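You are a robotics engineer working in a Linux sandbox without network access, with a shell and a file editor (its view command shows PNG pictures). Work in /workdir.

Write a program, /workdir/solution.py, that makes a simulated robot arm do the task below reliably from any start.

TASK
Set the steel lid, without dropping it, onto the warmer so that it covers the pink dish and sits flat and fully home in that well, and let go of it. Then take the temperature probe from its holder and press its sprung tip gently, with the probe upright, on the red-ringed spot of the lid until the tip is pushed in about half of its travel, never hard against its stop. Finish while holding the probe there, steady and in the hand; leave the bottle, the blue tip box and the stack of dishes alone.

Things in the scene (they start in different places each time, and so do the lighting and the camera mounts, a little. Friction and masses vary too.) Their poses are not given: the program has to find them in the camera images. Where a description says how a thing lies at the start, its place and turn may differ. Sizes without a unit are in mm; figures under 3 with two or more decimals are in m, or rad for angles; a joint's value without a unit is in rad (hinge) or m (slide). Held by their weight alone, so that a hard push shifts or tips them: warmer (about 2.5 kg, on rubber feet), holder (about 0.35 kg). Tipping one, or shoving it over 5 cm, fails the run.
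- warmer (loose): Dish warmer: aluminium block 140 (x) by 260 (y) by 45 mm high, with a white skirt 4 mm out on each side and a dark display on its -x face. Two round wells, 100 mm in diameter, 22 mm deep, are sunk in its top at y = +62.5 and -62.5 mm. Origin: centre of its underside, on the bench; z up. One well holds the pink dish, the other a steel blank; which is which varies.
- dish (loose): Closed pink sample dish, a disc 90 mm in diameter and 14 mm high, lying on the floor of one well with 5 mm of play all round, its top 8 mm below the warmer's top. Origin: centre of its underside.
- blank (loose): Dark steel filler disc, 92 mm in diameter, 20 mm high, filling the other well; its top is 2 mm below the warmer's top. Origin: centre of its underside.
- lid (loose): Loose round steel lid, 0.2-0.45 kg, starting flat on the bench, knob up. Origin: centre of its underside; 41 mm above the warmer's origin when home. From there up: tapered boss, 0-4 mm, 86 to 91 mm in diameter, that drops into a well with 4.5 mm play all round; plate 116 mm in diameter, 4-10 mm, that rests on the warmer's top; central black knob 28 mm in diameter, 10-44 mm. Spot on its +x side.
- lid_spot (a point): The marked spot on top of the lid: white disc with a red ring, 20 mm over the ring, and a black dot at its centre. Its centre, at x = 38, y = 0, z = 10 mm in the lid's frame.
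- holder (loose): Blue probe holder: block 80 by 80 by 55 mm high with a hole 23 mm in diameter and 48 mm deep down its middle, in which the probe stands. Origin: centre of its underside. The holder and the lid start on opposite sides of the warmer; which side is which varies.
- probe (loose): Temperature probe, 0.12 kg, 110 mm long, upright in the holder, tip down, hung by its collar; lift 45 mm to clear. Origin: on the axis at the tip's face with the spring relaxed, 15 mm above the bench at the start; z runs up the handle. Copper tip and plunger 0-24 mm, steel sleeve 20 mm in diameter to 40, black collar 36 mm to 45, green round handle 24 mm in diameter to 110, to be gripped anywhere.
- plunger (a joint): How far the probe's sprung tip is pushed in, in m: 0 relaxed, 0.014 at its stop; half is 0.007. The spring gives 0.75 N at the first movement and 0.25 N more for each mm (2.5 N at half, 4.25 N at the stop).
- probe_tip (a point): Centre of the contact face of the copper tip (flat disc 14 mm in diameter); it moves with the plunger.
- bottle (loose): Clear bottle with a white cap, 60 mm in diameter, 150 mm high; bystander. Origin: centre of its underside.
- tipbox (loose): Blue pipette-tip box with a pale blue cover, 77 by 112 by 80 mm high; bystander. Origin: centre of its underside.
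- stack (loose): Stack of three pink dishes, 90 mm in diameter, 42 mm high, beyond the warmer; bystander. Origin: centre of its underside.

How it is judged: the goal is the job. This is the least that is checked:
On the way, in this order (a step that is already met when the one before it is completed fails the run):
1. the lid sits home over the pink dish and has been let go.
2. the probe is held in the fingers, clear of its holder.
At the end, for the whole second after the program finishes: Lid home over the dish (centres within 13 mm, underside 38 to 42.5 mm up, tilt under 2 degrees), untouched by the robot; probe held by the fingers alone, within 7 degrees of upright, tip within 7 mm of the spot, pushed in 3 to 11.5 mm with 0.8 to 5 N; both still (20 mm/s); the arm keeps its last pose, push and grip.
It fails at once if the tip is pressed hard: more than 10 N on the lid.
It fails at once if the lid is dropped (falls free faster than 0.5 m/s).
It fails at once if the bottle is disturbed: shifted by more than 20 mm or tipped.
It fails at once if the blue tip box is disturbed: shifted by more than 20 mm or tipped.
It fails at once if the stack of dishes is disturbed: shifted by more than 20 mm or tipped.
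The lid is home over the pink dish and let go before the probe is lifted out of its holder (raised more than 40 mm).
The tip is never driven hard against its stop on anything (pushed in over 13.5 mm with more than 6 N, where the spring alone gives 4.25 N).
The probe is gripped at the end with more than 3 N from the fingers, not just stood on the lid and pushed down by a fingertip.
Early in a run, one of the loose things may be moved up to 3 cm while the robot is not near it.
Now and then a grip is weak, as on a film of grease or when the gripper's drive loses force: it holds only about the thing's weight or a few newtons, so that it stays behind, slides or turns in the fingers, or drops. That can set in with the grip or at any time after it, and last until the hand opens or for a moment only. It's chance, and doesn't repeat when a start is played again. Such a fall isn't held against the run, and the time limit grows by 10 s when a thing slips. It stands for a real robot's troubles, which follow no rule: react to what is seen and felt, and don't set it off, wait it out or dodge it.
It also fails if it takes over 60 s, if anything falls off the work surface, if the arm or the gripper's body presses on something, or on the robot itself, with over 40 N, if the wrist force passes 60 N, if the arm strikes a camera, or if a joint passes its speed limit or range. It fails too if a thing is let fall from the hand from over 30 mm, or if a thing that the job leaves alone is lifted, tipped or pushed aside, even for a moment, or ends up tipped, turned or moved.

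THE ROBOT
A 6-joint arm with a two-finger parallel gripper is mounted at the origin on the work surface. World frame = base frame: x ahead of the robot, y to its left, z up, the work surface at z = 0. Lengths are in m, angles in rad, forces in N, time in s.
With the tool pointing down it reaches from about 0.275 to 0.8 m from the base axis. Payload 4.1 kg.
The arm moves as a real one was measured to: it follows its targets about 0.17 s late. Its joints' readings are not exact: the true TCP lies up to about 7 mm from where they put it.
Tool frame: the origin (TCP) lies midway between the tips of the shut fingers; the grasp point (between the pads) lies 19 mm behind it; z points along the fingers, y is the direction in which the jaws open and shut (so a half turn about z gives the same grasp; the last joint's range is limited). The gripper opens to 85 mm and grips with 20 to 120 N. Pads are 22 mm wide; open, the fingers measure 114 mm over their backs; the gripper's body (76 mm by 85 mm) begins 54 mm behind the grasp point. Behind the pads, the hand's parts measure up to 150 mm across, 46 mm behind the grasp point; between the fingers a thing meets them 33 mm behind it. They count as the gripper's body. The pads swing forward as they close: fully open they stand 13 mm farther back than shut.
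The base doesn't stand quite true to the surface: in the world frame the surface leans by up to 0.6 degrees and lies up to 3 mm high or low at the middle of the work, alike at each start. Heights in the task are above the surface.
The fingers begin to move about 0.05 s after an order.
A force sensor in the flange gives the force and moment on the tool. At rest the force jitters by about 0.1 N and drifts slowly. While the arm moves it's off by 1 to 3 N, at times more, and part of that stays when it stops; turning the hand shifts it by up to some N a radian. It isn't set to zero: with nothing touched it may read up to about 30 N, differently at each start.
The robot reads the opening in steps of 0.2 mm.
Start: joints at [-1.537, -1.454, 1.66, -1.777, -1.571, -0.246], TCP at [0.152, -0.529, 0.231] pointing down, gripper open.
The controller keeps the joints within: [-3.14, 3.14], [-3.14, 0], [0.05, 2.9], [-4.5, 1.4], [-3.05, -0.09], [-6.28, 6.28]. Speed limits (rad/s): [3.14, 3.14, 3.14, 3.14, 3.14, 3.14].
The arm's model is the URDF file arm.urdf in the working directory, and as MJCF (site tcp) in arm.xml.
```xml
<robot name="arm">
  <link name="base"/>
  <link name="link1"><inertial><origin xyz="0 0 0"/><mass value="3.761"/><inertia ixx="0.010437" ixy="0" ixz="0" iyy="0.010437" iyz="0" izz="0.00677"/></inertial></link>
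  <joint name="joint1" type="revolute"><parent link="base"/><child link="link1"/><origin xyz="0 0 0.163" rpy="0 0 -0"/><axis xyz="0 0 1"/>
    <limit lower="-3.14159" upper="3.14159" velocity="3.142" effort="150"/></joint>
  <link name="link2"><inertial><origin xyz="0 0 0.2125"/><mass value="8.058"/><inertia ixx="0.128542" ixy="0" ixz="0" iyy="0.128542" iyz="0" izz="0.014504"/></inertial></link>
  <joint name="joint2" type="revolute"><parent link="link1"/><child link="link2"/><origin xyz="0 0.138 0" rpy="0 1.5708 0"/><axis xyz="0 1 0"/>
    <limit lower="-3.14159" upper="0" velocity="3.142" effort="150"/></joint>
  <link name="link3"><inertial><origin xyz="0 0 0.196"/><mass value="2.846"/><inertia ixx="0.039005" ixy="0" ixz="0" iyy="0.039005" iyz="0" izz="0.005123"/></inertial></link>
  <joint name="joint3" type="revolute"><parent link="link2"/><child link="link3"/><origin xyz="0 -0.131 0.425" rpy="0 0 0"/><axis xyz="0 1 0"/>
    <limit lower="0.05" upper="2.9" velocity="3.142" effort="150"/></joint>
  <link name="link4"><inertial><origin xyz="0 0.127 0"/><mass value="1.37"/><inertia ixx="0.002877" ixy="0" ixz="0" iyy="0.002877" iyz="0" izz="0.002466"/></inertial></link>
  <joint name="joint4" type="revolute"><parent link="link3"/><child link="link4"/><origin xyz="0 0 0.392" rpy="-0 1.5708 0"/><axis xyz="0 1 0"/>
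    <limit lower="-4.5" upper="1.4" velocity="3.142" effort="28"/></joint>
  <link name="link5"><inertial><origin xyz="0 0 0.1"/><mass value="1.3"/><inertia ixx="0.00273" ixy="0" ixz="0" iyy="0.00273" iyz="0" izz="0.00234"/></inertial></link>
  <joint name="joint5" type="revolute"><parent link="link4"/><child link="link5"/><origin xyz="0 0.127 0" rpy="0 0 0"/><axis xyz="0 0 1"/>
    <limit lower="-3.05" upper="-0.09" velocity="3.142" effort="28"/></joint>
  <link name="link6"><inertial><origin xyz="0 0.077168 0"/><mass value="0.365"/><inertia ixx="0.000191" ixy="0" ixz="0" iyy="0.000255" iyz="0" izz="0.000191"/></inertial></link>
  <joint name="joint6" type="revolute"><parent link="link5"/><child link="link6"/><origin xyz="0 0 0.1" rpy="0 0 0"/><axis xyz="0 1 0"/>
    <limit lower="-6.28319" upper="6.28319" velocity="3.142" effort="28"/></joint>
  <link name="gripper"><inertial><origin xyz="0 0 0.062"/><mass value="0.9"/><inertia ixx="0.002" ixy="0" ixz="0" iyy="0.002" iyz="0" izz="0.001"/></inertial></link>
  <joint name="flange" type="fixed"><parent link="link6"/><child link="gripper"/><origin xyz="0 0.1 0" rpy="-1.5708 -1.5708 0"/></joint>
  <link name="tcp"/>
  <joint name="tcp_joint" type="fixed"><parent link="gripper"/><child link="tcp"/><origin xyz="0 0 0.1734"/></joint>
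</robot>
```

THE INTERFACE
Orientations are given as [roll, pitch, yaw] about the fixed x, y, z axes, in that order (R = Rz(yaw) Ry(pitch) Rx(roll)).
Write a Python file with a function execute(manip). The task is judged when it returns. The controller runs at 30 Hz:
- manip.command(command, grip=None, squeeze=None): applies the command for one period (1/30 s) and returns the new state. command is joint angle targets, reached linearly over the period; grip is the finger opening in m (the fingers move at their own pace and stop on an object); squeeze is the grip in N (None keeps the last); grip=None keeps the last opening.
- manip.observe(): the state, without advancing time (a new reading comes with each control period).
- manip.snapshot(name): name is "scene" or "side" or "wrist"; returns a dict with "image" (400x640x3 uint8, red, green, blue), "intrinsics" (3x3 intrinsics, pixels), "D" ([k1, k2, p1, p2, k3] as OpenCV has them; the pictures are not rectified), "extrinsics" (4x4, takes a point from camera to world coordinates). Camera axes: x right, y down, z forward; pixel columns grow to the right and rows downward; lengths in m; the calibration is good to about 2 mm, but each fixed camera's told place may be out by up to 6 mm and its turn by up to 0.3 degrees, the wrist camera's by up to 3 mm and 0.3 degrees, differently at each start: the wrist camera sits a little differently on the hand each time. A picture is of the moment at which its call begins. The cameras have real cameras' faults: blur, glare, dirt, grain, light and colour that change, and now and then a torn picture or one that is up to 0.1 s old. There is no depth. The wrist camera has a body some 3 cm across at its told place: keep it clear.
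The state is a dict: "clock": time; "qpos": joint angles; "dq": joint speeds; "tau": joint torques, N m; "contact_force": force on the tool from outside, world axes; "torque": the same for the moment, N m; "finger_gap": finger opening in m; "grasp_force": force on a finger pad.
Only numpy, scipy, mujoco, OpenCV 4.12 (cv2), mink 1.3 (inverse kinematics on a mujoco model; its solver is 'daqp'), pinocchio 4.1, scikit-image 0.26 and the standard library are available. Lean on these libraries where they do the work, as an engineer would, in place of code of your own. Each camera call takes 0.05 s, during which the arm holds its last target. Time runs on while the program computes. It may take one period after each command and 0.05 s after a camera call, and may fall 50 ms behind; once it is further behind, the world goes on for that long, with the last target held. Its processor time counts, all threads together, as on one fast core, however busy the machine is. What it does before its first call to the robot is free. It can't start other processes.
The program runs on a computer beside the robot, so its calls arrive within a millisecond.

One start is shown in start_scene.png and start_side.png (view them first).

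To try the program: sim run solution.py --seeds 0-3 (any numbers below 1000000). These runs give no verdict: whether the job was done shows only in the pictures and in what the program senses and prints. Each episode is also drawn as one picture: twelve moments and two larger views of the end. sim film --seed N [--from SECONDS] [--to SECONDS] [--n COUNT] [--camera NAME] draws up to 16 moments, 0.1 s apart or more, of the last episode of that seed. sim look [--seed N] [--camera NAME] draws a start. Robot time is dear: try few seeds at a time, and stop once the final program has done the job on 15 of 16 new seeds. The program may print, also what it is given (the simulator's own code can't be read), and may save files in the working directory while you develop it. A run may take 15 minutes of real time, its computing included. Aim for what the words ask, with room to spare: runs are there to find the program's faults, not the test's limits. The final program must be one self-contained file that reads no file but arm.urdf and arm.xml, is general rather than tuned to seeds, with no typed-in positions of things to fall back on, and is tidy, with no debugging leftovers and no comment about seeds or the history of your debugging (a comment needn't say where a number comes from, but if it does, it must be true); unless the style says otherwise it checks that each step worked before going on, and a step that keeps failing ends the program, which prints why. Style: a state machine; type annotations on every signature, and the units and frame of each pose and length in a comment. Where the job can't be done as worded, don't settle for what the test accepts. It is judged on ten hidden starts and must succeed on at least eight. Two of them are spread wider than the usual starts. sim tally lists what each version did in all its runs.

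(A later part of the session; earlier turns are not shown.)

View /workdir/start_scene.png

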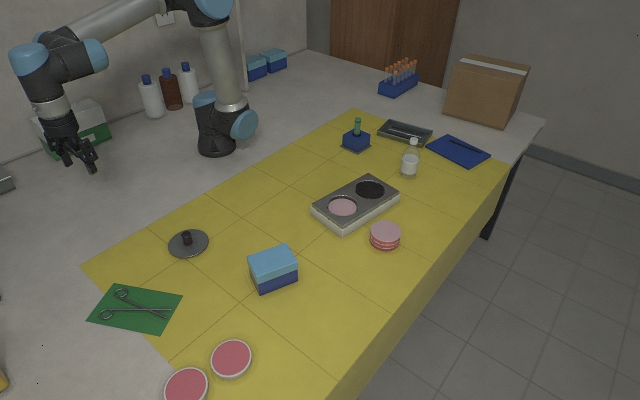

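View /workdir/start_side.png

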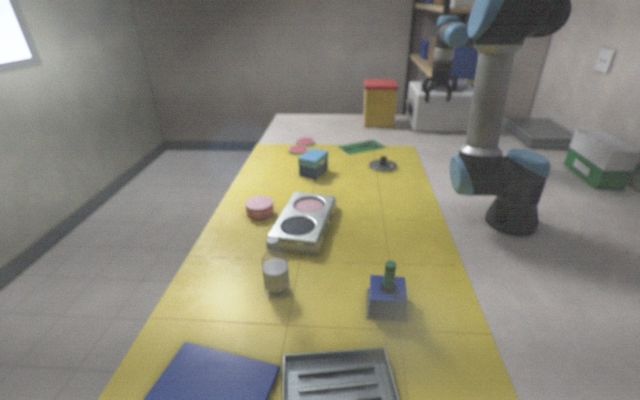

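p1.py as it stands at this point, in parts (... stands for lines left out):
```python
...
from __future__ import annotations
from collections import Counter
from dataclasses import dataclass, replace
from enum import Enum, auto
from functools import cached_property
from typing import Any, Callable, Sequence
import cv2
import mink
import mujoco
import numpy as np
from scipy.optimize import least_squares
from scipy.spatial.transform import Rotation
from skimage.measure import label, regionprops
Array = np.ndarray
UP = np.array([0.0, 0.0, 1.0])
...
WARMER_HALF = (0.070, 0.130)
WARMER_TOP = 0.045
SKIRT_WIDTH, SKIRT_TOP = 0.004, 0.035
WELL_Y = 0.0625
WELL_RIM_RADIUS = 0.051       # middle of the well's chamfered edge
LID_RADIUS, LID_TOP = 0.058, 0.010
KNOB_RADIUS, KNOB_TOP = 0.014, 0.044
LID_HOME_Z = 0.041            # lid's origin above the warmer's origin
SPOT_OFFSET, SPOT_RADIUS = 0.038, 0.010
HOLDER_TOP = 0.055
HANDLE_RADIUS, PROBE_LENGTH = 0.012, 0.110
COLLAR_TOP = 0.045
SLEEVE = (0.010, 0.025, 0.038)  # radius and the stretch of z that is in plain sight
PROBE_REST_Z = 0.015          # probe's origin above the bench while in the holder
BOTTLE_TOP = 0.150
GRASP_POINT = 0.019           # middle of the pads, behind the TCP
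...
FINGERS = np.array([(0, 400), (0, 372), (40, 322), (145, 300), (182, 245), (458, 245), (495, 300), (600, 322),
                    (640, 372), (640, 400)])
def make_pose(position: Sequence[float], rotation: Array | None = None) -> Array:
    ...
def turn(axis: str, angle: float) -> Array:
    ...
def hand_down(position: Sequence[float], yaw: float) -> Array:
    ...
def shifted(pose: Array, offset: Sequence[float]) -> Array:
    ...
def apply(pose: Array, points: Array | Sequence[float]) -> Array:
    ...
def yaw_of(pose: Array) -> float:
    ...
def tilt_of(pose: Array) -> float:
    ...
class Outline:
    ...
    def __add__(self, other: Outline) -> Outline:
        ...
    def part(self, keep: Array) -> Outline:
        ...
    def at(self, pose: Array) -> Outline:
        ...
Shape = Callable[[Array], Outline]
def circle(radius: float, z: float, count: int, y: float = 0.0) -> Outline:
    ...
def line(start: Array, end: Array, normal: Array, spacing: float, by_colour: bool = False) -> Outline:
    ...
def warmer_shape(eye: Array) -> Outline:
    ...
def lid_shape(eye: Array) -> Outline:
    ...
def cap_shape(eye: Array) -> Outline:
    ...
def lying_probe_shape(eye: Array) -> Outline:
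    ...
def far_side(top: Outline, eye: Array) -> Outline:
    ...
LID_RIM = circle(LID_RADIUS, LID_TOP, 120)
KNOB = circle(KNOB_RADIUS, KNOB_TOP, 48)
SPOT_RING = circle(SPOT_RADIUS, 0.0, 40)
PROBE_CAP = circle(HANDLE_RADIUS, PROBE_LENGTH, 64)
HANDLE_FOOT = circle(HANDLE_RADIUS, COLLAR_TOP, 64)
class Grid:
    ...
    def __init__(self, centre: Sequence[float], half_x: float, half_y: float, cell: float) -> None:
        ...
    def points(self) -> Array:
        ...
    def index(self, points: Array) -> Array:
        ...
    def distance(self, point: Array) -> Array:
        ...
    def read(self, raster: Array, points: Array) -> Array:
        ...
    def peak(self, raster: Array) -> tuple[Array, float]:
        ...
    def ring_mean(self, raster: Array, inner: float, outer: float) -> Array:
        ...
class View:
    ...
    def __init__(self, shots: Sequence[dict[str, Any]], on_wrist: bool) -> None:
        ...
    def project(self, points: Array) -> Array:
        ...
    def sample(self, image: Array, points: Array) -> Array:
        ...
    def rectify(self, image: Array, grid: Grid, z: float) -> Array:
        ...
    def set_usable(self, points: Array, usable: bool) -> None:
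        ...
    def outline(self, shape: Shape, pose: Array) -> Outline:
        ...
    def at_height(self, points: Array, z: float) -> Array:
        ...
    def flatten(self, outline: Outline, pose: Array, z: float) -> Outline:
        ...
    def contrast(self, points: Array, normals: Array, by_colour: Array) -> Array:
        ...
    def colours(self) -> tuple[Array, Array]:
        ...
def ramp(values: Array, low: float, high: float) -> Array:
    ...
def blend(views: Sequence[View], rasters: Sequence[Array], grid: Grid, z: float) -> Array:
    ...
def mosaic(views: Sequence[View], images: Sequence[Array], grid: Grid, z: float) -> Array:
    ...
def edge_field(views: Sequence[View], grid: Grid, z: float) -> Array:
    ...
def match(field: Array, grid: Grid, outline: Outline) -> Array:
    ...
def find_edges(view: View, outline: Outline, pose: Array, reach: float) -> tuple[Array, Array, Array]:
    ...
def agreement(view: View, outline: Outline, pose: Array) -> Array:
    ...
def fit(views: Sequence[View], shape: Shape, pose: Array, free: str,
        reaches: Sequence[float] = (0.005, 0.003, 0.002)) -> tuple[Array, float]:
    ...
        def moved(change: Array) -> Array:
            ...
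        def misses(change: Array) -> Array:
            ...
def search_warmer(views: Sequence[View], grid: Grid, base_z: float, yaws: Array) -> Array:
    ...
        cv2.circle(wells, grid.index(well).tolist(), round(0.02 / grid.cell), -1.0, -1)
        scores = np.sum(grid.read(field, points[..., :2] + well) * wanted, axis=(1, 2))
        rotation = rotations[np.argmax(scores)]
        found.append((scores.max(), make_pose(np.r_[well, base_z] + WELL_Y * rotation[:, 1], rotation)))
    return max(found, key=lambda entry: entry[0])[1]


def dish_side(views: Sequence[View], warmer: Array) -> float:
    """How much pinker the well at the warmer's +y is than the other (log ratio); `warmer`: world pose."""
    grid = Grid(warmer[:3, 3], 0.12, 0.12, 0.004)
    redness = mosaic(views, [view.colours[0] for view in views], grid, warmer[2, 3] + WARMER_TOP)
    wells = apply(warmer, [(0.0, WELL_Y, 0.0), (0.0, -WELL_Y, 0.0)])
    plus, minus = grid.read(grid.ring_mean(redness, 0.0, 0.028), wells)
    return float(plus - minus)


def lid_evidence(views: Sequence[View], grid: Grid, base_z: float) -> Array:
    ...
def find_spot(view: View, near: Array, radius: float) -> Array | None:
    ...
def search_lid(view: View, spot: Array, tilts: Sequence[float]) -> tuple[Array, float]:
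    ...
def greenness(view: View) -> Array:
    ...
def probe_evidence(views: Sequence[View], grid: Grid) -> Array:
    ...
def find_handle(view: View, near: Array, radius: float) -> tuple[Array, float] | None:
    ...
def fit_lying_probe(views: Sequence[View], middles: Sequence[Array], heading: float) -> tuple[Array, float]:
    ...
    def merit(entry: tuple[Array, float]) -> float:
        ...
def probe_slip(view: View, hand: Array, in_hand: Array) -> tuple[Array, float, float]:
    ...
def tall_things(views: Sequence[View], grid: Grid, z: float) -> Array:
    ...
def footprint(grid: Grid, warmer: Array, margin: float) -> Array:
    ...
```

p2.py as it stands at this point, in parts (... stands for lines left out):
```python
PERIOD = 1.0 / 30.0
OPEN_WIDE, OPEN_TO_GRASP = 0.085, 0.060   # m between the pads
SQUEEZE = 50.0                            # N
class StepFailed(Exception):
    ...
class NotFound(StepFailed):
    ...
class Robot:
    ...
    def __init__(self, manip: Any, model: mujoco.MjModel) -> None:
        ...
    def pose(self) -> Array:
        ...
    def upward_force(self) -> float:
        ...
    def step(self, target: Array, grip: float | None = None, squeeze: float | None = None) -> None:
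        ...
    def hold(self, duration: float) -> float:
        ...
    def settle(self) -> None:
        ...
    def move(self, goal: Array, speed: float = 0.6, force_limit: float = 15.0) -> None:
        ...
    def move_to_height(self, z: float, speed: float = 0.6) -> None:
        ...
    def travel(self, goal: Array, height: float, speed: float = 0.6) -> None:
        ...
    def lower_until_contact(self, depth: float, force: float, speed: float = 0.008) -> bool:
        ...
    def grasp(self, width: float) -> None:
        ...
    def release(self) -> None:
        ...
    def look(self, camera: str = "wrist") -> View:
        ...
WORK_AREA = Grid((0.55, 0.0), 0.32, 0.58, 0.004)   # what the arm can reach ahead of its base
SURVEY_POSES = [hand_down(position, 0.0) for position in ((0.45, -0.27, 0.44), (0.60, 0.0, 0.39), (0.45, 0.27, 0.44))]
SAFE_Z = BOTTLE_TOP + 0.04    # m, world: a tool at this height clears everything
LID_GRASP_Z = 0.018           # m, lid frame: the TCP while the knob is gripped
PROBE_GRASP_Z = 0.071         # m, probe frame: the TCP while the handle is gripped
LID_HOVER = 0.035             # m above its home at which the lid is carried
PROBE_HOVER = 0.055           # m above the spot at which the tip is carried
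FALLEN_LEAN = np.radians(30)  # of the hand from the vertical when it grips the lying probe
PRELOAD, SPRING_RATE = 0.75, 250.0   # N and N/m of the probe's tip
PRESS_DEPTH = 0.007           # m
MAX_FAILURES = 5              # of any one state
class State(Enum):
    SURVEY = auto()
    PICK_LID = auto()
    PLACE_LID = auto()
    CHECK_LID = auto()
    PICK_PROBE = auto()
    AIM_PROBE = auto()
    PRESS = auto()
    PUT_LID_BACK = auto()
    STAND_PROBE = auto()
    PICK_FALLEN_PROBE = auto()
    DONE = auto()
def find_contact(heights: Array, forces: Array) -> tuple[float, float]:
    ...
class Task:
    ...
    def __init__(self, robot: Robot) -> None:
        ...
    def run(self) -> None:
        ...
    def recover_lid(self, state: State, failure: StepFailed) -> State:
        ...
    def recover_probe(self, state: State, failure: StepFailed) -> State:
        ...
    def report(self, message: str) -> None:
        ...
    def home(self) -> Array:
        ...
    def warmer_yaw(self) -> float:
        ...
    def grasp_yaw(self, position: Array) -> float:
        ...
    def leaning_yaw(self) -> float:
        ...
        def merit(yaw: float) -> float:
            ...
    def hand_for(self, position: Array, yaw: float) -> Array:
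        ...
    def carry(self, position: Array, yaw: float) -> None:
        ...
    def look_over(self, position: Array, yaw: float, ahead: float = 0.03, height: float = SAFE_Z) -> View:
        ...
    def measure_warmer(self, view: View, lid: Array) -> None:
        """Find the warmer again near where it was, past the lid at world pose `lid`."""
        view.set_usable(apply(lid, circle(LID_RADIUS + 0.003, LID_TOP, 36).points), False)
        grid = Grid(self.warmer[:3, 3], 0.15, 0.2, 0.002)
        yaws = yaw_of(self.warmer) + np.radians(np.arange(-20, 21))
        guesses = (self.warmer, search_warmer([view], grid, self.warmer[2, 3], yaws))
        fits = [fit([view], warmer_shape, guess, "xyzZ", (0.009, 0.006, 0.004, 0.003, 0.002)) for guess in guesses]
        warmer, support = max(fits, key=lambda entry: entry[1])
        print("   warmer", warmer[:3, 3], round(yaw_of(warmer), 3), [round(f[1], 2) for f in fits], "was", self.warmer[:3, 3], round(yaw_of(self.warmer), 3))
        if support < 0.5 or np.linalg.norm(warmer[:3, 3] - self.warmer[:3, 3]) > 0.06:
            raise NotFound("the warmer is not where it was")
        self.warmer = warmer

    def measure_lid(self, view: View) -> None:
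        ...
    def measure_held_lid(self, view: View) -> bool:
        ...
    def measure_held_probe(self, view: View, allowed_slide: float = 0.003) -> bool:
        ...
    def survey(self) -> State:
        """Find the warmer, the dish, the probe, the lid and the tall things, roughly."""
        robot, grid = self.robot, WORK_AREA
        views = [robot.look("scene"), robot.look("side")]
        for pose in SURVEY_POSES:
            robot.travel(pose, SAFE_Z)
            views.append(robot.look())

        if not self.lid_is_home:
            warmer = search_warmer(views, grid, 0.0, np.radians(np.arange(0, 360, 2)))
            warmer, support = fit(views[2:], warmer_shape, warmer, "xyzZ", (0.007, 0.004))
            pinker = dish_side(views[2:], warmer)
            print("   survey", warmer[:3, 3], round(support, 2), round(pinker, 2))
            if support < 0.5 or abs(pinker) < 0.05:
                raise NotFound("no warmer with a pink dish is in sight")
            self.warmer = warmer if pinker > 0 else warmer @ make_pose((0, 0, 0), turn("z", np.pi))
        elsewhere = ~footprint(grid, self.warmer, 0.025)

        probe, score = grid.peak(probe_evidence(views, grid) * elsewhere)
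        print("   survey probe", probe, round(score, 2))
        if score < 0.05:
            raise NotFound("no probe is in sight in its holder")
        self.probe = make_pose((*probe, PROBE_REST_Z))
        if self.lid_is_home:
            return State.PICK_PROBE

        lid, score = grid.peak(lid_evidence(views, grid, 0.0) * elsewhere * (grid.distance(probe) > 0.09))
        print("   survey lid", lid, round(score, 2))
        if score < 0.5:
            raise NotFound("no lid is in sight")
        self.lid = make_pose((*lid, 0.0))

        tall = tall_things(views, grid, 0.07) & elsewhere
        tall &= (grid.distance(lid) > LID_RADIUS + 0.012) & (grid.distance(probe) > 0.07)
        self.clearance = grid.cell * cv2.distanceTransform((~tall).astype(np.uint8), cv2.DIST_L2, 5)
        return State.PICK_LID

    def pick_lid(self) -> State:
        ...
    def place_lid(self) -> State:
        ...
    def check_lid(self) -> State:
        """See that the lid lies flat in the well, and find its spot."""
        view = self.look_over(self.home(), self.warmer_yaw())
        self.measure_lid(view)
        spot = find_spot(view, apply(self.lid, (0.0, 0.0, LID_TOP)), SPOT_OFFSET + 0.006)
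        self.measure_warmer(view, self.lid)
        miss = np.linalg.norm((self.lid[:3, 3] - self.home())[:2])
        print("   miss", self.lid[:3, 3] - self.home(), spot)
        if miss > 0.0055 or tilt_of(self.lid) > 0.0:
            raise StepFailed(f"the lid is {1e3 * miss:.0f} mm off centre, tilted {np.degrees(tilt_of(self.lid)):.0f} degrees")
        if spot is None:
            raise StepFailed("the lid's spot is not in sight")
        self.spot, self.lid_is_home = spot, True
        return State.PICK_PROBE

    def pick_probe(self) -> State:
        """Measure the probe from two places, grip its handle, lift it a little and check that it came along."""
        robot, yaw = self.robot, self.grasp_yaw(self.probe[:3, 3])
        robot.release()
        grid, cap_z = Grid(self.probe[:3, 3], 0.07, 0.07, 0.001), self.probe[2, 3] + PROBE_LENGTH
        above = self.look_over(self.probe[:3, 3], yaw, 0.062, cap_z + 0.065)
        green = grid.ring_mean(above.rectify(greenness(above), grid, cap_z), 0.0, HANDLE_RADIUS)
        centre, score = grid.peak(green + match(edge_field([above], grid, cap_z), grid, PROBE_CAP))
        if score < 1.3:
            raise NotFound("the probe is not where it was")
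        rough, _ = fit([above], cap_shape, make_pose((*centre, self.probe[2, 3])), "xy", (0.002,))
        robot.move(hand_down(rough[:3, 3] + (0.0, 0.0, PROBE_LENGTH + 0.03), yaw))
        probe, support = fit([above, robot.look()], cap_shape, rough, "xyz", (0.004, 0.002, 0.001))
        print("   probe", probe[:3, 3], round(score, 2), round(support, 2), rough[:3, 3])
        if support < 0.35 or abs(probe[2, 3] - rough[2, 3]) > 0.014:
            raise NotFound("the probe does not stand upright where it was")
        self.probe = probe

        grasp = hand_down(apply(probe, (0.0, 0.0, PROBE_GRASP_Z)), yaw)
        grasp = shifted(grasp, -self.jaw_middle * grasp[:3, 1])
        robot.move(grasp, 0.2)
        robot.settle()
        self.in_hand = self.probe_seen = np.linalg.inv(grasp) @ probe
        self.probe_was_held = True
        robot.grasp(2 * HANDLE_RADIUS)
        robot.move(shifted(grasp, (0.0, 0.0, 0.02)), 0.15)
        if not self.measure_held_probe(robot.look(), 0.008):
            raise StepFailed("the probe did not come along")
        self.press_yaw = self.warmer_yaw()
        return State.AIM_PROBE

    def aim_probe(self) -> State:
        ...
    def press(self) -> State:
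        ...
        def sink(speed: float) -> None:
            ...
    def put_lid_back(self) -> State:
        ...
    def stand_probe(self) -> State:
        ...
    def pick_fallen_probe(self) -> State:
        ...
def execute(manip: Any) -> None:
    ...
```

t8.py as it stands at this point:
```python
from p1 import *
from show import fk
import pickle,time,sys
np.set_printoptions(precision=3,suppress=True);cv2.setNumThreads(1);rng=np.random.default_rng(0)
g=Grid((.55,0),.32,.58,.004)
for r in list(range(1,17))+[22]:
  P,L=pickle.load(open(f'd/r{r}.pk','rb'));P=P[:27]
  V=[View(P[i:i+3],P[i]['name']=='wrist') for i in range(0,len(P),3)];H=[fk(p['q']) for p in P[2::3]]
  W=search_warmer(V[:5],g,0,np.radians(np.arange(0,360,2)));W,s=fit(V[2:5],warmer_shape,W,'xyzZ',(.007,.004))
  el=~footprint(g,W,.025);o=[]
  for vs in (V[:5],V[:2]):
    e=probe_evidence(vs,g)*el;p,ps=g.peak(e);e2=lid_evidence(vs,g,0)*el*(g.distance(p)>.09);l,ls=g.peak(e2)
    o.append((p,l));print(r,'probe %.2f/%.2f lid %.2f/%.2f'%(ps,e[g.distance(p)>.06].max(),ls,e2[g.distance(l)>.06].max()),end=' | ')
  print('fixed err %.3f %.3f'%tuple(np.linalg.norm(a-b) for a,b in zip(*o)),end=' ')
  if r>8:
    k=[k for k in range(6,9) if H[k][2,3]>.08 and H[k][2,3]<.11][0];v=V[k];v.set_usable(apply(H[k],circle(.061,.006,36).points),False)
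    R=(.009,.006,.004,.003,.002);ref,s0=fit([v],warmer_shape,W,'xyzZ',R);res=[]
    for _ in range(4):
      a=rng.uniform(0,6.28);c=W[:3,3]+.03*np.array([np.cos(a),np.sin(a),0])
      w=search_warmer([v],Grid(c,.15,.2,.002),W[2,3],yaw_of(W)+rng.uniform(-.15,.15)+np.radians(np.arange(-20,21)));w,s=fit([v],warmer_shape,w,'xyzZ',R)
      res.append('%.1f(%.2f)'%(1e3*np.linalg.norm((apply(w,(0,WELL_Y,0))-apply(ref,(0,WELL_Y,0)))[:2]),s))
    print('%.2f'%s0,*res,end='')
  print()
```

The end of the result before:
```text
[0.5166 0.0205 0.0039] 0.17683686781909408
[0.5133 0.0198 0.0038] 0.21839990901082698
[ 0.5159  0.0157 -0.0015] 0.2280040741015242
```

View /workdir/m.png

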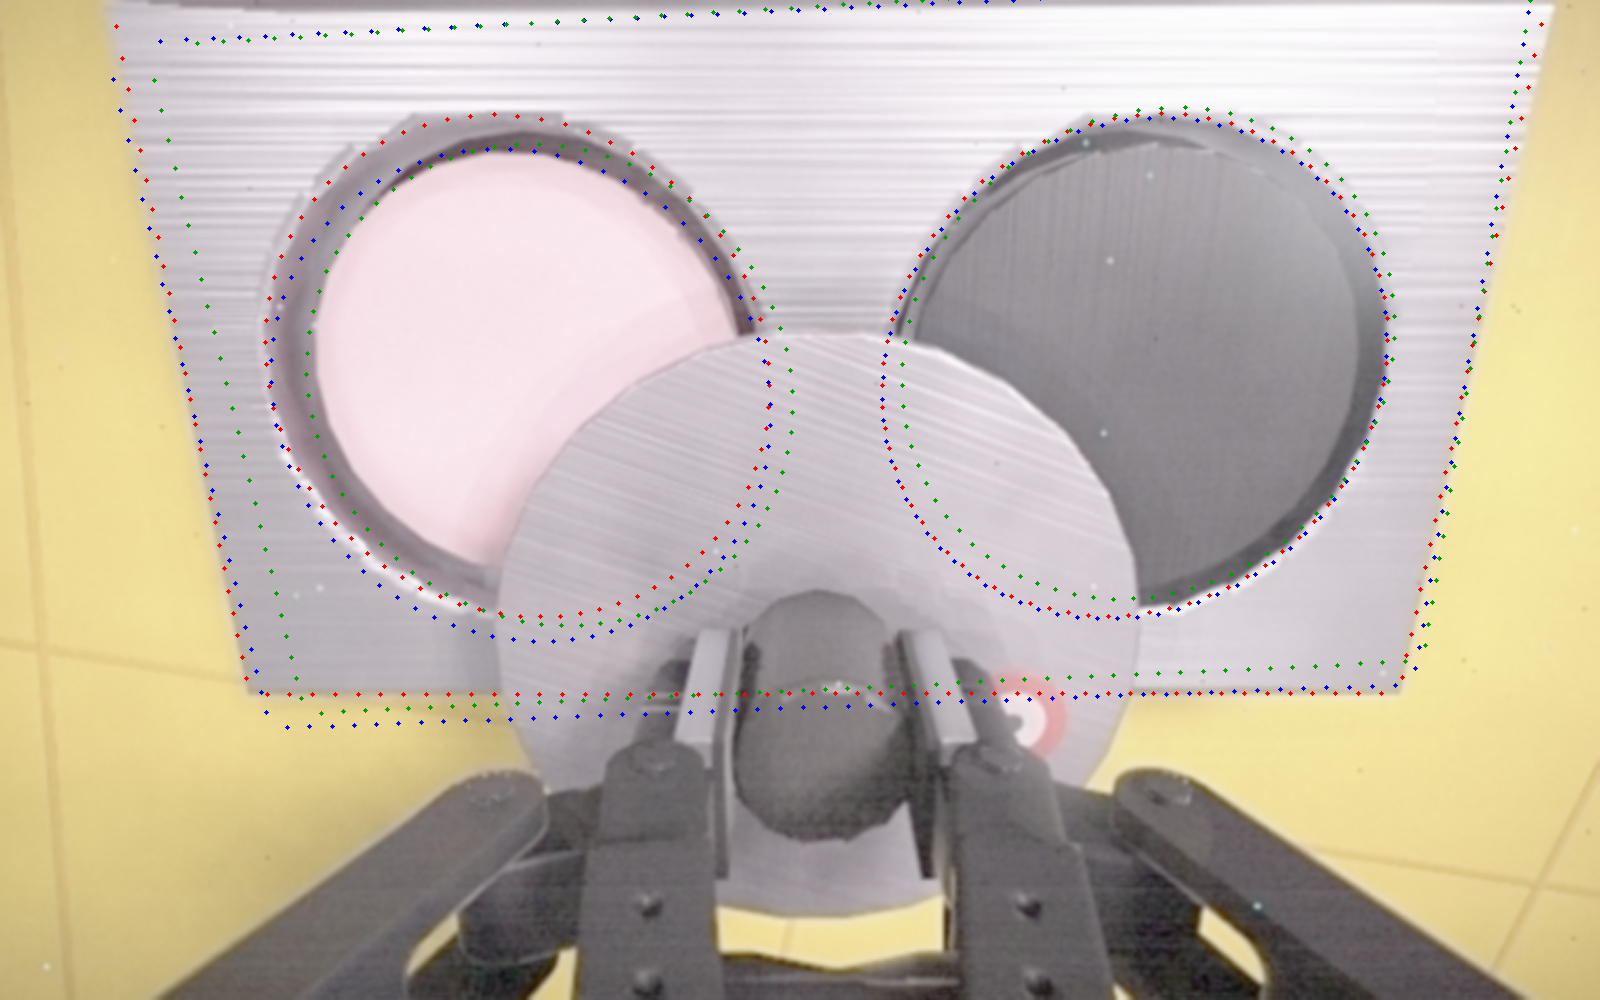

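```bash
cd /workdir; python3 - <<'E'
import re
s=open('p1.py').read()
def rep(a,b):
    global s
    assert a in s,a
    s=s.replace(a,b)
rep('''def dish_side(''','''def fit_warmer(views: Sequence[View], guess: Array) -> tuple[Array, float]:
    """World pose and support of the warmer: its sides first, since the wells have several edges close together."""
    def sides(eye: Array) -> Outline:
        outline = warmer_shape(eye)
        return outline.part(outline.by_colour)

    rough, _ = fit(views, sides, guess, "xyzZ", (0.012, 0.006))
    return max((fit(views, warmer_shape, pose, "xyzZ") for pose in (rough, guess)), key=lambda entry: entry[1])


def dish_side(''')
open('p1.py','w').write(s)
s=open('p2.py').read()
rep('fit([view], warmer_shape, guess, "xyzZ", (0.009, 0.006, 0.004, 0.003, 0.002))','fit_warmer([view], guess)')
rep('fit(views[2:], warmer_shape, warmer, "xyzZ", (0.007, 0.004))','fit_warmer(views[2:], warmer)')
rep('''        view = self.look_over(self.home(), self.warmer_yaw())
        self.measure_lid(view)
        spot = find_spot(view, apply(self.lid, (0.0, 0.0, LID_TOP)), SPOT_OFFSET + 0.006)
''','''        view, felt_z = self.look_over(self.home(), self.warmer_yaw()), self.lid[2, 3]
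        self.measure_lid(view)
        top = np.median([self.lid[2, 3], felt_z, self.home()[2]]) + LID_TOP  # m, world
        spot = find_spot(view, np.array([*self.lid[:2, 3], top]), SPOT_OFFSET + 0.006)
''')
rep('''        self.press_yaw = self.warmer_yaw()
''','''        self.in_hand[2, 3] = self.probe_seen[2, 3]  # the close view gives the better length
        self.probe, self.press_yaw = grasp @ self.in_hand, self.warmer_yaw()
''')
open('p2.py','w').write(s)
E
sed -i "s/fit(\[v\],warmer_shape,W,'xyzZ',R)/fit_warmer([v],W)/; s/fit(\[v\],warmer_shape,w,'xyzZ',R)/fit_warmer([v],w)/; s/in list(range(1,17))+\[22\]/in list(range(9,17))+[22]/" t8.py; python3 t8.py | cut -d'|' -f3; cat p2.py
```

```text
 fixed err 0.013 0.020 0.86 0.0(0.86) 0.0(0.86) 0.0(0.86) 0.0(0.86)
 fixed err 0.027 0.011 0.83 0.6(0.84) 0.3(0.83) 0.3(0.84) 0.3(0.82)
 fixed err 0.016 0.024 0.79 0.0(0.79) 0.1(0.79) 0.0(0.80) 0.2(0.80)
 fixed err 0.004 0.029 0.77 0.0(0.78) 0.0(0.77) 0.0(0.77) 0.0(0.77)
 fixed err 0.004 0.028 0.84 0.1(0.84) 0.1(0.84) 0.1(0.84) 0.0(0.84)
 fixed err 0.004 0.026 0.80 0.0(0.80) 0.0(0.80) 0.4(0.80) 0.0(0.80)
 fixed err 0.000 0.029 0.77 0.0(0.77) 0.0(0.77) 0.0(0.78) 0.0(0.77)
 fixed err 0.006 0.030 0.85 0.0(0.84) 0.0(0.85) 0.0(0.85) 0.0(0.84)
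 fixed err 0.004 0.018 0.82 0.0(0.82) 0.0(0.81) 0.2(0.83) 0.2(0.83)


# --------------------------------------------------------------------------------------------------
# The robot
# --------------------------------------------------------------------------------------------------

PERIOD = 1.0 / 30.0
OPEN_WIDE, OPEN_TO_GRASP = 0.085, 0.060   # m between the pads
SQUEEZE = 50.0                            # N


class StepFailed(Exception):
    """A step did not have the effect that it should have."""


class NotFound(StepFailed):
    """A thing is not where it was last seen."""


class Robot:
    """Straight-line motion, the gripper and the senses."""

    def __init__(self, manip: Any, model: mujoco.MjModel) -> None:
        self.manip = manip
        self.solver = mink.Configuration(model)
        self.measured = mink.Configuration(model)
        self.reach_task = mink.FrameTask("tcp", "site", position_cost=1.0, orientation_cost=1.0)
        self.limits = [mink.ConfigurationLimit(model), mink.VelocityLimit(model, {f"joint{n}": 1.3 for n in range(1, 7)})]
        self.state = manip.observe()
        self.solver.update(np.array(self.state["qpos"]))
        self.target = self.pose()                 # commanded tool pose, world
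        self.held_width: float | None = None      # m between the pads while a thing is held
        self.grip_trusted = False                 # the grip has been firm since the fingers closed

    def pose(self) -> Array:
        """Tool pose (world) by the joints' readings."""
        self.measured.update(np.array(self.state["qpos"]))
        return self.measured.get_transform_frame_to_world("tcp", "site").as_matrix()

    def upward_force(self) -> float:
        """Force (N) on the tool along world z, with the sensor's unknown offset."""
        return float(self.state["contact_force"][2])

    def step(self, target: Array, grip: float | None = None, squeeze: float | None = None) -> None:
        """Command the tool pose `target` (world) for one period; `grip` in m, `squeeze` in N."""
        self.reach_task.set_target(mink.SE3.from_matrix(target))
        for _ in range(2):
            speed = mink.solve_ik(self.solver, [self.reach_task], PERIOD, "daqp", 1e-6, limits=self.limits)
            self.solver.integrate_inplace(speed, PERIOD)
        self.target = target
        self.state = self.manip.command(self.solver.q, grip=grip, squeeze=squeeze)
        if self.held_width is None:
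            return
        if self.state["finger_gap"] < self.held_width - 0.008:
            self.held_width = None
            raise StepFailed("the thing has left the fingers")
        if self.grip_trusted and self.state["grasp_force"] < 0.7 * SQUEEZE:
            self.grip_trusted = False
            raise StepFailed("the grip has gone weak")

    def hold(self, duration: float) -> float:
        """Stay for `duration` (s); returns the mean upward force (N) over that time."""
        forces = []
        for _ in range(round(duration / PERIOD)):
            self.step(self.target)
            forces.append(self.upward_force())
        return float(np.mean(forces))

    def settle(self) -> None:
        """Wait until the tool has come to rest at its target."""
        for _ in range(40):
            if (np.linalg.norm(self.pose()[:3, 3] - self.target[:3, 3]) < 0.002
                    and np.abs(self.state["dq"]).max() < 0.012):
                return
            self.step(self.target)
        raise StepFailed("the arm does not reach its target")

    def move(self, goal: Array, speed: float = 0.6, force_limit: float = 15.0) -> None:
        """Move smoothly and straight to `goal` (world) at up to `speed` (m/s).

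        Backs off and fails if the upward force changes by more than `force_limit` (N).
        """
        start, force = self.target, self.upward_force()
        shift = goal[:3, 3] - start[:3, 3]
        spin = Rotation.from_matrix(goal[:3, :3] @ start[:3, :3].T).as_rotvec()
        length, angle = np.linalg.norm(shift), np.linalg.norm(spin)
        acceleration = 2.5 if self.held_width is None else 1.2  # m/s^2
        duration = max(1.875 * length / speed, np.sqrt(5.8 * length / acceleration), 0.7 * np.sqrt(angle), 1.2 * angle)
        count = int(duration / PERIOD) + 1
        for time in np.arange(1, count + 1) / count:
            share = time ** 3 * (10 - 15 * time + 6 * time ** 2)
            self.step(make_pose(start[:3, 3] + share * shift, Rotation.from_rotvec(share * spin).as_matrix() @ start[:3, :3]))
            if abs(self.upward_force() - force) > force_limit:
                self.step(shifted(self.pose(), -0.003 * shift / max(length, 1e-6)))
                raise StepFailed("the hand met something on its way")

    def move_to_height(self, z: float, speed: float = 0.6) -> None:
        """Move straight up or down to tool height `z` (m, world)."""
        self.move(shifted(self.target, (0.0, 0.0, z - self.target[2, 3])), speed)

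    def travel(self, goal: Array, height: float, speed: float = 0.6) -> None:
        """Go to `goal` (world), crossing at a tool height of at least `height` (m, world)."""
        if self.target[2, 3] < height - 0.002:
            self.move_to_height(height)
        self.move(shifted(goal, (0.0, 0.0, max(height - goal[2, 3], 0.0))), speed)
        if goal[2, 3] < height:
            self.move(goal, speed)

    def lower_until_contact(self, depth: float, force: float, speed: float = 0.008) -> bool:
        """Sink at most `depth` (m) at `speed` (m/s) until the upward force has risen by `force` (N)."""
        self.settle()
        rest = self.hold(0.1)
        for _ in range(round(depth / speed / PERIOD)):
            self.step(shifted(self.target, (0.0, 0.0, -speed * PERIOD)))
            if self.upward_force() - rest > force:
                self.step(shifted(self.target, (0.0, 0.0, self.pose()[2, 3] - self.target[2, 3])))
                return True
        return False

    def grasp(self, width: float) -> None:
        """Close on a thing `width` (m) wide and check that it is between the pads."""
        self.step(self.target, grip=0.0, squeeze=SQUEEZE)
        gaps = []
        for _ in range(45):
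            self.step(self.target)
            gaps.append(self.state["finger_gap"])
            if len(gaps) > 6 and gaps[-5] - gaps[-1] < 0.0003:
                break
        if abs(gaps[-1] - width) > 0.004:
            raise StepFailed(f"the fingers closed to {1e3 * gaps[-1]:.0f} mm, not {1e3 * width:.0f} mm")
        self.held_width, self.grip_trusted = width, True

    def release(self) -> None:
        """Open the fingers and wait until they are clear."""
        self.held_width = None
        for _ in range(30):
            self.step(self.target, grip=OPEN_TO_GRASP)
            if self.state["finger_gap"] > OPEN_TO_GRASP - 0.008:
                return
        raise StepFailed("the fingers do not open")

    def look(self, camera: str = "wrist") -> View:
        """Come to rest and take a picture."""
        self.settle()
        self.hold(2 * PERIOD)
        return View([self.manip.snapshot(camera) for _ in range(3)], camera == "wrist")


# --------------------------------------------------------------------------------------------------
# The task
# --------------------------------------------------------------------------------------------------

WORK_AREA = Grid((0.55, 0.0), 0.32, 0.58, 0.004)   # what the arm can reach ahead of its base
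SURVEY_POSES = [hand_down(position, 0.0) for position in ((0.45, -0.27, 0.44), (0.60, 0.0, 0.39), (0.45, 0.27, 0.44))]
SAFE_Z = BOTTLE_TOP + 0.04    # m, world: a tool at this height clears everything
LID_GRASP_Z = 0.018           # m, lid frame: the TCP while the knob is gripped
PROBE_GRASP_Z = 0.071         # m, probe frame: the TCP while the handle is gripped
LID_HOVER = 0.035             # m above its home at which the lid is carried
PROBE_HOVER = 0.055           # m above the spot at which the tip is carried
FALLEN_LEAN = np.radians(30)  # of the hand from the vertical when it grips the lying probe
PRELOAD, SPRING_RATE = 0.75, 250.0   # N and N/m of the probe's tip
PRESS_DEPTH = 0.007           # m
MAX_FAILURES = 5              # of any one state


class State(Enum):
    SURVEY = auto()
    PICK_LID = auto()
    PLACE_LID = auto()
    CHECK_LID = auto()
    PICK_PROBE = auto()
    AIM_PROBE = auto()
    PRESS = auto()
    PUT_LID_BACK = auto()
    STAND_PROBE = auto()
    PICK_FALLEN_PROBE = auto()
    DONE = auto()


def find_contact(heights: Array, forces: Array) -> tuple[float, float]:
    """Tool height (m, world) of first touch and the sensor's offset (N) that best explain a press."""
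    trials = np.arange(heights.min(), heights.max(), 0.0001)
    depth = trials[:, None] - heights
    offsets = forces - np.where(depth > 0.0, PRELOAD + SPRING_RATE * depth, 0.0)
    best = int(np.argmin(offsets.var(axis=1)))
    return float(trials[best]), float(offsets[best].mean())


class Task:
    """The state machine: each state's method does one step, checks it and names the next state."""

    def __init__(self, robot: Robot) -> None:
        self.robot = robot
        self.warmer = np.eye(4)        # world pose, with the dish in the well at +y
        self.lid = np.eye(4)           # world pose when last seen
        self.probe = np.eye(4)         # world pose where it stands or is to be stood
        self.spot = np.zeros(3)        # m, world
        self.in_hand = np.eye(4)       # pose of the held thing in the tool frame
        self.probe_seen: Array | None = None   # pose in the tool frame as last seen; None if gripped aslant
        self.jaw_middle = 0.0          # m, tool y at which the wrist camera sees the jaws meet
        self.clearance = np.zeros(WORK_AREA.size[::-1])   # m from each cell to the nearest tall thing
        self.press_yaw = 0.0           # rad, world: the hand's yaw at the spot
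        self.lid_is_home = False
        self.probe_was_held = False

    def run(self) -> None:
        """Step through the states until the job is done or one of them keeps failing."""
        steps: dict[State, Callable[[], State]] = {
            State.SURVEY: self.survey, State.PICK_LID: self.pick_lid, State.PLACE_LID: self.place_lid,
            State.CHECK_LID: self.check_lid, State.PICK_PROBE: self.pick_probe, State.AIM_PROBE: self.aim_probe,
            State.PRESS: self.press, State.PUT_LID_BACK: self.put_lid_back, State.STAND_PROBE: self.stand_probe,
            State.PICK_FALLEN_PROBE: self.pick_fallen_probe}
        failures: Counter[State] = Counter()
        state = State.SURVEY
        while state is not State.DONE:
            self.report(state.name)
            try:
                state = steps[state]()
            except StepFailed as failure:
                self.report(f"{state.name} failed: {failure}")
                failures[state] += 1
                if failures[state] >= MAX_FAILURES:
                    self.report(f"giving up: {state.name} failed {MAX_FAILURES} times")
                    return
                self.robot.grip_trusted = False
                state = (self.recover_probe if self.lid_is_home else self.recover_lid)(state, failure)
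        self.report("DONE")

    def recover_lid(self, state: State, failure: StepFailed) -> State:
        """The state that follows a failure in `state` before the lid is home."""
        here = self.robot.target[:2, 3]  # m, world
        if self.robot.held_width is not None:
            nearer_home = np.linalg.norm(here - self.home()[:2]) < np.linalg.norm(here - self.lid[:2, 3])
            go_on = state is State.PLACE_LID and nearer_home and not isinstance(failure, NotFound)
            return State.PLACE_LID if go_on else State.PUT_LID_BACK
        if state is State.SURVEY or isinstance(failure, NotFound):
            return State.SURVEY
        if state in (State.PLACE_LID, State.PUT_LID_BACK):  # the lid has fallen from where the hand is
            self.lid = make_pose((*here, 0.0))
        return State.PICK_LID

    def recover_probe(self, state: State, failure: StepFailed) -> State:
        """The state that follows a failure in `state` once the lid is home."""
        if self.robot.held_width is not None:
            if state is State.PRESS:  # the lid is the nearest place to stand the probe on
                self.probe = make_pose(self.spot)
            return State.STAND_PROBE
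        if state is State.PICK_FALLEN_PROBE:
            return state
        if isinstance(failure, NotFound):
            return State.PICK_FALLEN_PROBE if self.probe_was_held else State.SURVEY
        if np.linalg.norm((self.robot.target - self.probe)[:2, 3]) < 0.02 or state in (State.SURVEY, State.PICK_PROBE):
            return State.PICK_PROBE
        return State.PICK_FALLEN_PROBE

    def report(self, message: str) -> None:
        """Print a line of progress."""
        print(f"{self.robot.state['clock']:5.1f} s  {message}")

    # ---- places and poses ----

    def home(self) -> Array:
        """Where the lid's origin belongs (m, world)."""
        return apply(self.warmer, (0.0, WELL_Y, LID_HOME_Z))

    def warmer_yaw(self) -> float:
        """Hand yaw (rad) that lays the picture's long side along the warmer, the camera outward."""
        return (yaw_of(self.warmer) + np.pi / 2) % np.pi - np.pi / 2

    def grasp_yaw(self, position: Array) -> float:
        """Hand yaw (rad) at `position` (m, world) that keeps the hand and camera clear of tall things."""
        extremes = np.array([(0.0, 0.075, 0.0), (0.0, -0.075, 0.0), (0.09, 0.0, 0.0)])  # m, tool
        yaws = self.warmer_yaw() + np.radians([0, 20, -20, 40, -40, 60, -60, 80, -80])
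        room = [WORK_AREA.read(self.clearance, apply(hand_down(position, yaw), extremes)).min() for yaw in yaws]
        return float(yaws[np.argmax(np.minimum(room, 0.035))])

    def leaning_yaw(self) -> float:
        """Yaw (rad) of a hand that leans over the spot: its wrist lies that way, in reach and clear of tall things."""
        def merit(yaw: float) -> float:
            hand = apply(hand_down(self.spot, yaw), np.outer(np.linspace(0.0, 0.24, 13), (1.0, 0.0, 0.0)))
            room = min(WORK_AREA.read(self.clearance, hand).min(), 0.09)
            return room - 0.3 * abs(np.linalg.norm(hand[-1, :2]) - 0.52)

        return float(max(np.radians([90, -90, 110, -110, 130, -130, 150, -150]), key=merit))

    def hand_for(self, position: Array, yaw: float) -> Array:
        """Tool pose (world) at `yaw` (rad) that stands the held thing upright at `position` (m, world)."""
< truncated lines 297-342 >
...d("the lid's red ring is not in sight")
        lid, support = search_lid(view, spot, [0.0])
        if support < 0.5 or tilt_of(lid) > 0.0:
            leaning = search_lid(view, spot, [0.2, 0.4, 0.6])
            lid, support = max((lid, support), leaning, key=lambda entry: entry[1])
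        print("   lid", lid[:3, 3], round(np.degrees(tilt_of(lid)), 1), round(support, 2), "was", self.lid[:3, 3])
        if support < 0.4:
            raise NotFound("the lid is not where it was")
        self.lid = lid

    def measure_held_lid(self, view: View) -> bool:
        """Update the lid's pose in the hand; False if the lid has slipped."""
        hand = self.robot.pose()
        lid, support = fit([view], lambda eye: LID_RIM, hand @ self.in_hand, "xyz", (0.007, 0.003, 0.0015))
        in_hand = np.linalg.inv(hand) @ lid
        print("   held", in_hand[:3, 3], round(support, 2), "was", self.in_hand[:3, 3])
        if support < 0.35:
            return False
        slide, self.in_hand = in_hand[2, 3] - self.in_hand[2, 3], in_hand
        return abs(slide) < 0.007

    def measure_held_probe(self, view: View, allowed_slide: float = 0.003) -> bool:
        """False, with the pose in the hand updated, if the probe has swung or has slid by over `allowed_slide` (m)."""
        if self.probe_seen is None:
            return True
        self.probe_seen, slide, swing = probe_slip(view, self.robot.pose(), self.probe_seen)
        firm = abs(slide) <= allowed_slide and abs(swing) <= np.radians(3.5)
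        if not firm:
            self.in_hand = self.probe_seen
        return firm

    # ---- states ----

    def survey(self) -> State:
        """Find the warmer, the dish, the probe, the lid and the tall things, roughly."""
        robot, grid = self.robot, WORK_AREA
        views = [robot.look("scene"), robot.look("side")]
        for pose in SURVEY_POSES:
            robot.travel(pose, SAFE_Z)
            views.append(robot.look())

        if not self.lid_is_home:
            warmer = search_warmer(views, grid, 0.0, np.radians(np.arange(0, 360, 2)))
            warmer, support = fit_warmer(views[2:], warmer)
            pinker = dish_side(views[2:], warmer)
            print("   survey", warmer[:3, 3], round(support, 2), round(pinker, 2))
            if support < 0.5 or abs(pinker) < 0.05:
                raise NotFound("no warmer with a pink dish is in sight")
            self.warmer = warmer if pinker > 0 else warmer @ make_pose((0, 0, 0), turn("z", np.pi))
        elsewhere = ~footprint(grid, self.warmer, 0.025)

        probe, score = grid.peak(probe_evidence(views, grid) * elsewhere)
        print("   survey probe", probe, round(score, 2))
        if score < 0.05:
            raise NotFound("no probe is in sight in its holder")
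        self.probe = make_pose((*probe, PROBE_REST_Z))
        if self.lid_is_home:
            return State.PICK_PROBE

        lid, score = grid.peak(lid_evidence(views, grid, 0.0) * elsewhere * (grid.distance(probe) > 0.09))
        print("   survey lid", lid, round(score, 2))
        if score < 0.5:
            raise NotFound("no lid is in sight")
        self.lid = make_pose((*lid, 0.0))

        tall = tall_things(views, grid, 0.07) & elsewhere
        tall &= (grid.distance(lid) > LID_RADIUS + 0.012) & (grid.distance(probe) > 0.07)
        self.clearance = grid.cell * cv2.distanceTransform((~tall).astype(np.uint8), cv2.DIST_L2, 5)
        return State.PICK_LID

    def pick_lid(self) -> State:
        """Measure the lid, grip its knob, lift it a little and check that it came along."""
        robot, expected = self.robot, self.lid[:3, 3]
        robot.release()
        self.measure_lid(self.look_over(expected, self.grasp_yaw(expected)))
        if np.linalg.norm((self.lid[:3, 3] - expected)[:2]) > 0.04:
            self.measure_lid(self.look_over(self.lid[:3, 3], self.grasp_yaw(self.lid[:3, 3])))

        yaw = self.grasp_yaw(self.lid[:3, 3])
        lean = Rotation.align_vectors([self.lid[:3, 2]], [(0.0, 0.0, 1.0)])[0].as_matrix()
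        grasp = make_pose(apply(self.lid, (0.0, 0.0, LID_GRASP_Z)), lean @ hand_down((0, 0, 0), yaw)[:3, :3])
        robot.move(shifted(grasp, (SAFE_Z - 0.03 - grasp[2, 3]) * self.lid[:3, 2]))
        robot.move(grasp, 0.25)
        robot.settle()
        self.in_hand = np.linalg.inv(grasp) @ self.lid
        robot.grasp(2 * KNOB_RADIUS)
        robot.move(shifted(grasp, (0.0, 0.0, 0.015)))
        if not self.measure_held_lid(robot.look()):
            raise StepFailed("the lid did not come along")
        self.jaw_middle = self.in_hand[1, 3]
        return State.PLACE_LID

    def place_lid(self) -> State:
        """Carry the lid over the dish, measure the warmer past it, set it down by feel and let go."""
        robot = self.robot
        for _ in range(2):
            # Held short of the warmer's middle, the lid leaves both wells in sight.
            middle, outward = self.warmer[:3, 3], hand_down((0, 0, 0), self.warmer_yaw())[:3, 0]
            self.carry(middle - 0.045 * outward + (0.0, 0.0, LID_HOME_Z + LID_HOVER), self.warmer_yaw())
            view = robot.look()
            firm = self.measure_held_lid(view)
            self.measure_warmer(view, robot.pose() @ self.in_hand)
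            if np.linalg.norm(self.warmer[:3, 3] - middle) < 0.02:
                break
        robot.move(self.hand_for(self.home() + (0.0, 0.0, LID_HOVER - 0.005), self.warmer_yaw()))
        margin = 0.008 if firm else 0.028   # a lid that has slipped hangs lower
        robot.move(self.hand_for(self.home() + (0.0, 0.0, margin), self.warmer_yaw()))
        robot.grip_trusted = False          # from here on a weak grip changes nothing
        if not robot.lower_until_contact(margin + 0.014, 7.0, 0.008 if firm else 0.012):
            raise StepFailed("the lid met nothing to rest on")
        self.lid = make_pose(apply(robot.pose(), self.in_hand[:3, 3]))
        print("   contact", self.lid[:3, 3] - self.home())
        robot.release()
        return State.CHECK_LID

    def check_lid(self) -> State:
        """See that the lid lies flat in the well, and find its spot."""
        view, felt_z = self.look_over(self.home(), self.warmer_yaw()), self.lid[2, 3]
        self.measure_lid(view)
        top = np.median([self.lid[2, 3], felt_z, self.home()[2]]) + LID_TOP  # m, world
        spot = find_spot(view, np.array([*self.lid[:2, 3], top]), SPOT_OFFSET + 0.006)
        self.measure_warmer(view, self.lid)
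        miss = np.linalg.norm((self.lid[:3, 3] - self.home())[:2])
        print("   miss", self.lid[:3, 3] - self.home(), spot)
        if miss > 0.0055 or tilt_of(self.lid) > 0.0:
            raise StepFailed(f"the lid is {1e3 * miss:.0f} mm off centre, tilted {np.degrees(tilt_of(self.lid)):.0f} degrees")
        if spot is None:
            raise StepFailed("the lid's spot is not in sight")
        self.spot, self.lid_is_home = spot, True
        return State.PICK_PROBE

    def pick_probe(self) -> State:
        """Measure the probe from two places, grip its handle, lift it a little and check that it came along."""
        robot, yaw = self.robot, self.grasp_yaw(self.probe[:3, 3])
        robot.release()
        grid, cap_z = Grid(self.probe[:3, 3], 0.07, 0.07, 0.001), self.probe[2, 3] + PROBE_LENGTH
        above = self.look_over(self.probe[:3, 3], yaw, 0.062, cap_z + 0.065)
        green = grid.ring_mean(above.rectify(greenness(above), grid, cap_z), 0.0, HANDLE_RADIUS)
        centre, score = grid.peak(green + match(edge_field([above], grid, cap_z), grid, PROBE_CAP))
        if score < 1.3:
            raise NotFound("the probe is not where it was")
        rough, _ = fit([above], cap_shape, make_pose((*centre, self.probe[2, 3])), "xy", (0.002,))
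        robot.move(hand_down(rough[:3, 3] + (0.0, 0.0, PROBE_LENGTH + 0.03), yaw))
        probe, support = fit([above, robot.look()], cap_shape, rough, "xyz", (0.004, 0.002, 0.001))
        print("   probe", probe[:3, 3], round(score, 2), round(support, 2), rough[:3, 3])
        if support < 0.35 or abs(probe[2, 3] - rough[2, 3]) > 0.014:
            raise NotFound("the probe does not stand upright where it was")
        self.probe = probe

        grasp = hand_down(apply(probe, (0.0, 0.0, PROBE_GRASP_Z)), yaw)
        grasp = shifted(grasp, -self.jaw_middle * grasp[:3, 1])
        robot.move(grasp, 0.2)
        robot.settle()
        self.in_hand = self.probe_seen = np.linalg.inv(grasp) @ probe
        self.probe_was_held = True
        robot.grasp(2 * HANDLE_RADIUS)
        robot.move(shifted(grasp, (0.0, 0.0, 0.02)), 0.15)
        if not self.measure_held_probe(robot.look(), 0.008):
            raise StepFailed("the probe did not come along")
        self.in_hand[2, 3] = self.probe_seen[2, 3]  # the close view gives the better length
        self.probe, self.press_yaw = grasp @ self.in_hand, self.warmer_yaw()
        return State.AIM_PROBE

    def aim_probe(self) -> State:
        """Carry the probe above the spot and look at both again."""
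        self.carry(self.spot + (0.0, 0.0, PROBE_HOVER), self.press_yaw)
        view = self.robot.look()
        if not self.measure_held_probe(view):
            raise StepFailed("the probe has slipped on the way")
        spot = None if self.probe_seen is None else find_spot(view, self.spot, 0.012)
        print("   spot", spot, self.spot)
        if spot is not None:
            self.spot = spot
        return State.PRESS

    def press(self) -> State:
        """Sink the tip onto the spot, find the first touch from the spring's force and push in half way."""
        robot, touching = self.robot, self.hand_for(self.spot, self.press_yaw)
        margin = 0.016 if self.probe_seen is None else 0.009  # a leaning hand knows its height less well
        robot.move(shifted(touching, (0.0, 0.0, margin)))
        robot.settle()
        rest = robot.hold(0.3)
        heights: list[float] = []
        forces: list[float] = []

        def sink(speed: float) -> None:
            robot.step(shifted(robot.target, (0.0, 0.0, -speed * PERIOD)))
            heights.append(robot.pose()[2, 3])
            forces.append(robot.upward_force())

        while len(forces) < 4 or np.mean(forces[-4:]) - rest < 2.1:
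            if robot.target[2, 3] < touching[2, 3] - PRESS_DEPTH - margin - 0.002:
                raise StepFailed("the spring's force does not come")
            sink(0.007)
        for _ in range(12):
            sink(0.0)
        contact, offset = find_contact(np.array(heights), np.array(forces))
        robot.move_to_height(contact - PRESS_DEPTH, 0.015)
        if not self.measure_held_probe(robot.look()):
            raise StepFailed("the probe has slipped while pressing")
        push = robot.hold(0.3) - offset
        print("   press", contact - touching[2, 3], offset - rest, push, heights[-1] - contact)
        if abs(push - (PRELOAD + SPRING_RATE * PRESS_DEPTH)) > 0.9:
            raise StepFailed(f"the tip pushes with {push:.1f} N")
        return State.DONE

    def put_lid_back(self) -> State:
        """Set the lid down where it was picked up, so that it can be gripped anew."""
        robot = self.robot
        over = self.hand_for(self.lid[:3, 3] + (0.0, 0.0, 0.025), self.grasp_yaw(self.lid[:3, 3]))
        if np.linalg.norm((over - robot.target)[:2, 3]) > 0.02:
            self.carry(self.lid[:3, 3] + (0.0, 0.0, 0.025), yaw_of(over))
        elif robot.target[2, 3] > over[2, 3]:
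            robot.move(over)
        if not robot.lower_until_contact(0.04, 7.0, 0.012):
            raise StepFailed("the lid met nothing to rest on")
        robot.release()
        return State.PICK_LID

    def stand_probe(self) -> State:
        """Stand the probe in its holder or on the lid, so that it can be gripped anew."""
        robot, place = self.robot, self.probe[:3, 3]
        on_lid = place[2] > WARMER_TOP - 0.005
        yaw = self.press_yaw if on_lid or self.probe_seen is None else self.grasp_yaw(place)
        entry = place + (0.0, 0.0, 0.006 if on_lid else HOLDER_TOP - PROBE_REST_Z + 0.006)
        if np.linalg.norm((apply(robot.target, self.in_hand[:3, 3]) - place)[:2]) > 0.02:
            self.carry(entry + (0.0, 0.0, 0.03), yaw)  # leaves room for a probe that has slid
        self.measure_held_probe(robot.look())
        if apply(robot.target, self.in_hand[:3, 3])[2] > entry[2] - 0.006:
            robot.move(self.hand_for(entry, yaw), 0.1)
        robot.lower_until_contact(apply(robot.target, self.in_hand[:3, 3])[2] - place[2] + 0.003, 3.0, 0.02)
        robot.settle()
        robot.release()
        robot.move(shifted(robot.target, -0.06 * robot.target[:3, 2]))
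        return State.PICK_PROBE

    def pick_fallen_probe(self) -> State:
        """Find the lying probe and grip it aslant, so that a leaning hand can hold it upright."""
        robot = self.robot
        robot.release()
        fell_at = np.array([*robot.target[:2, 3], 0.03])  # m, world
        for place in (fell_at, *(pose[:3, 3] for pose in SURVEY_POSES)):
            found = find_handle(self.look_over(place, 0.0, 0.0, 0.36), fell_at, 0.45)
            if found is not None:
                break
        else:
            raise NotFound("the fallen probe is not in sight")
        middle, heading = found
        yaw = (heading + np.pi / 2) % np.pi - np.pi / 2
        aside = 0.05 * hand_down(middle, yaw)[:3, 1]
        views = [self.look_over(middle + offset, yaw) for offset in (aside, -aside)]
        handles = [find_handle(view, middle, 0.12) for view in views]
        if any(handle is None for handle in handles):
            raise NotFound("the fallen probe is not where it was")
        probe, support = fit_lying_probe(views, [handle[0] for handle in handles], handles[0][1])
        if support < 0.35:
            raise NotFound("the fallen probe's pose is unclear")

        toward_tip = np.arctan2(-probe[1, 2], -probe[0, 2])
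        grasp = hand_down(apply(probe, (0.0, 0.0, PROBE_GRASP_Z)), toward_tip) @ make_pose((0, 0, 0), turn("y", FALLEN_LEAN))
        grasp = grasp @ make_pose((0.0, -self.jaw_middle, 0.006))
        robot.step(robot.target, grip=2 * HANDLE_RADIUS + 0.018)
        robot.move(shifted(grasp, (0.0, 0.0, SAFE_Z - grasp[2, 3])))
        robot.move(shifted(grasp, (0.0, 0.0, 0.045)), 0.25)
        if robot.lower_until_contact(0.045, 5.0, 0.025) and robot.target[2, 3] > grasp[2, 3] + 0.005:
            raise StepFailed("something blocks the way to the fallen probe")
        robot.settle()
        self.in_hand, self.probe_seen = np.linalg.inv(robot.pose()) @ probe, None
        robot.grasp(2 * HANDLE_RADIUS)
        robot.move_to_height(SAFE_Z + 0.05)
        self.press_yaw = self.leaning_yaw()
        return State.AIM_PROBE


def execute(manip: Any) -> None:
    """Do the job on the robot behind `manip`."""
    cv2.setNumThreads(1)
    Task(Robot(manip, mujoco.MjModel.from_xml_path("arm.xml"))).run()
```

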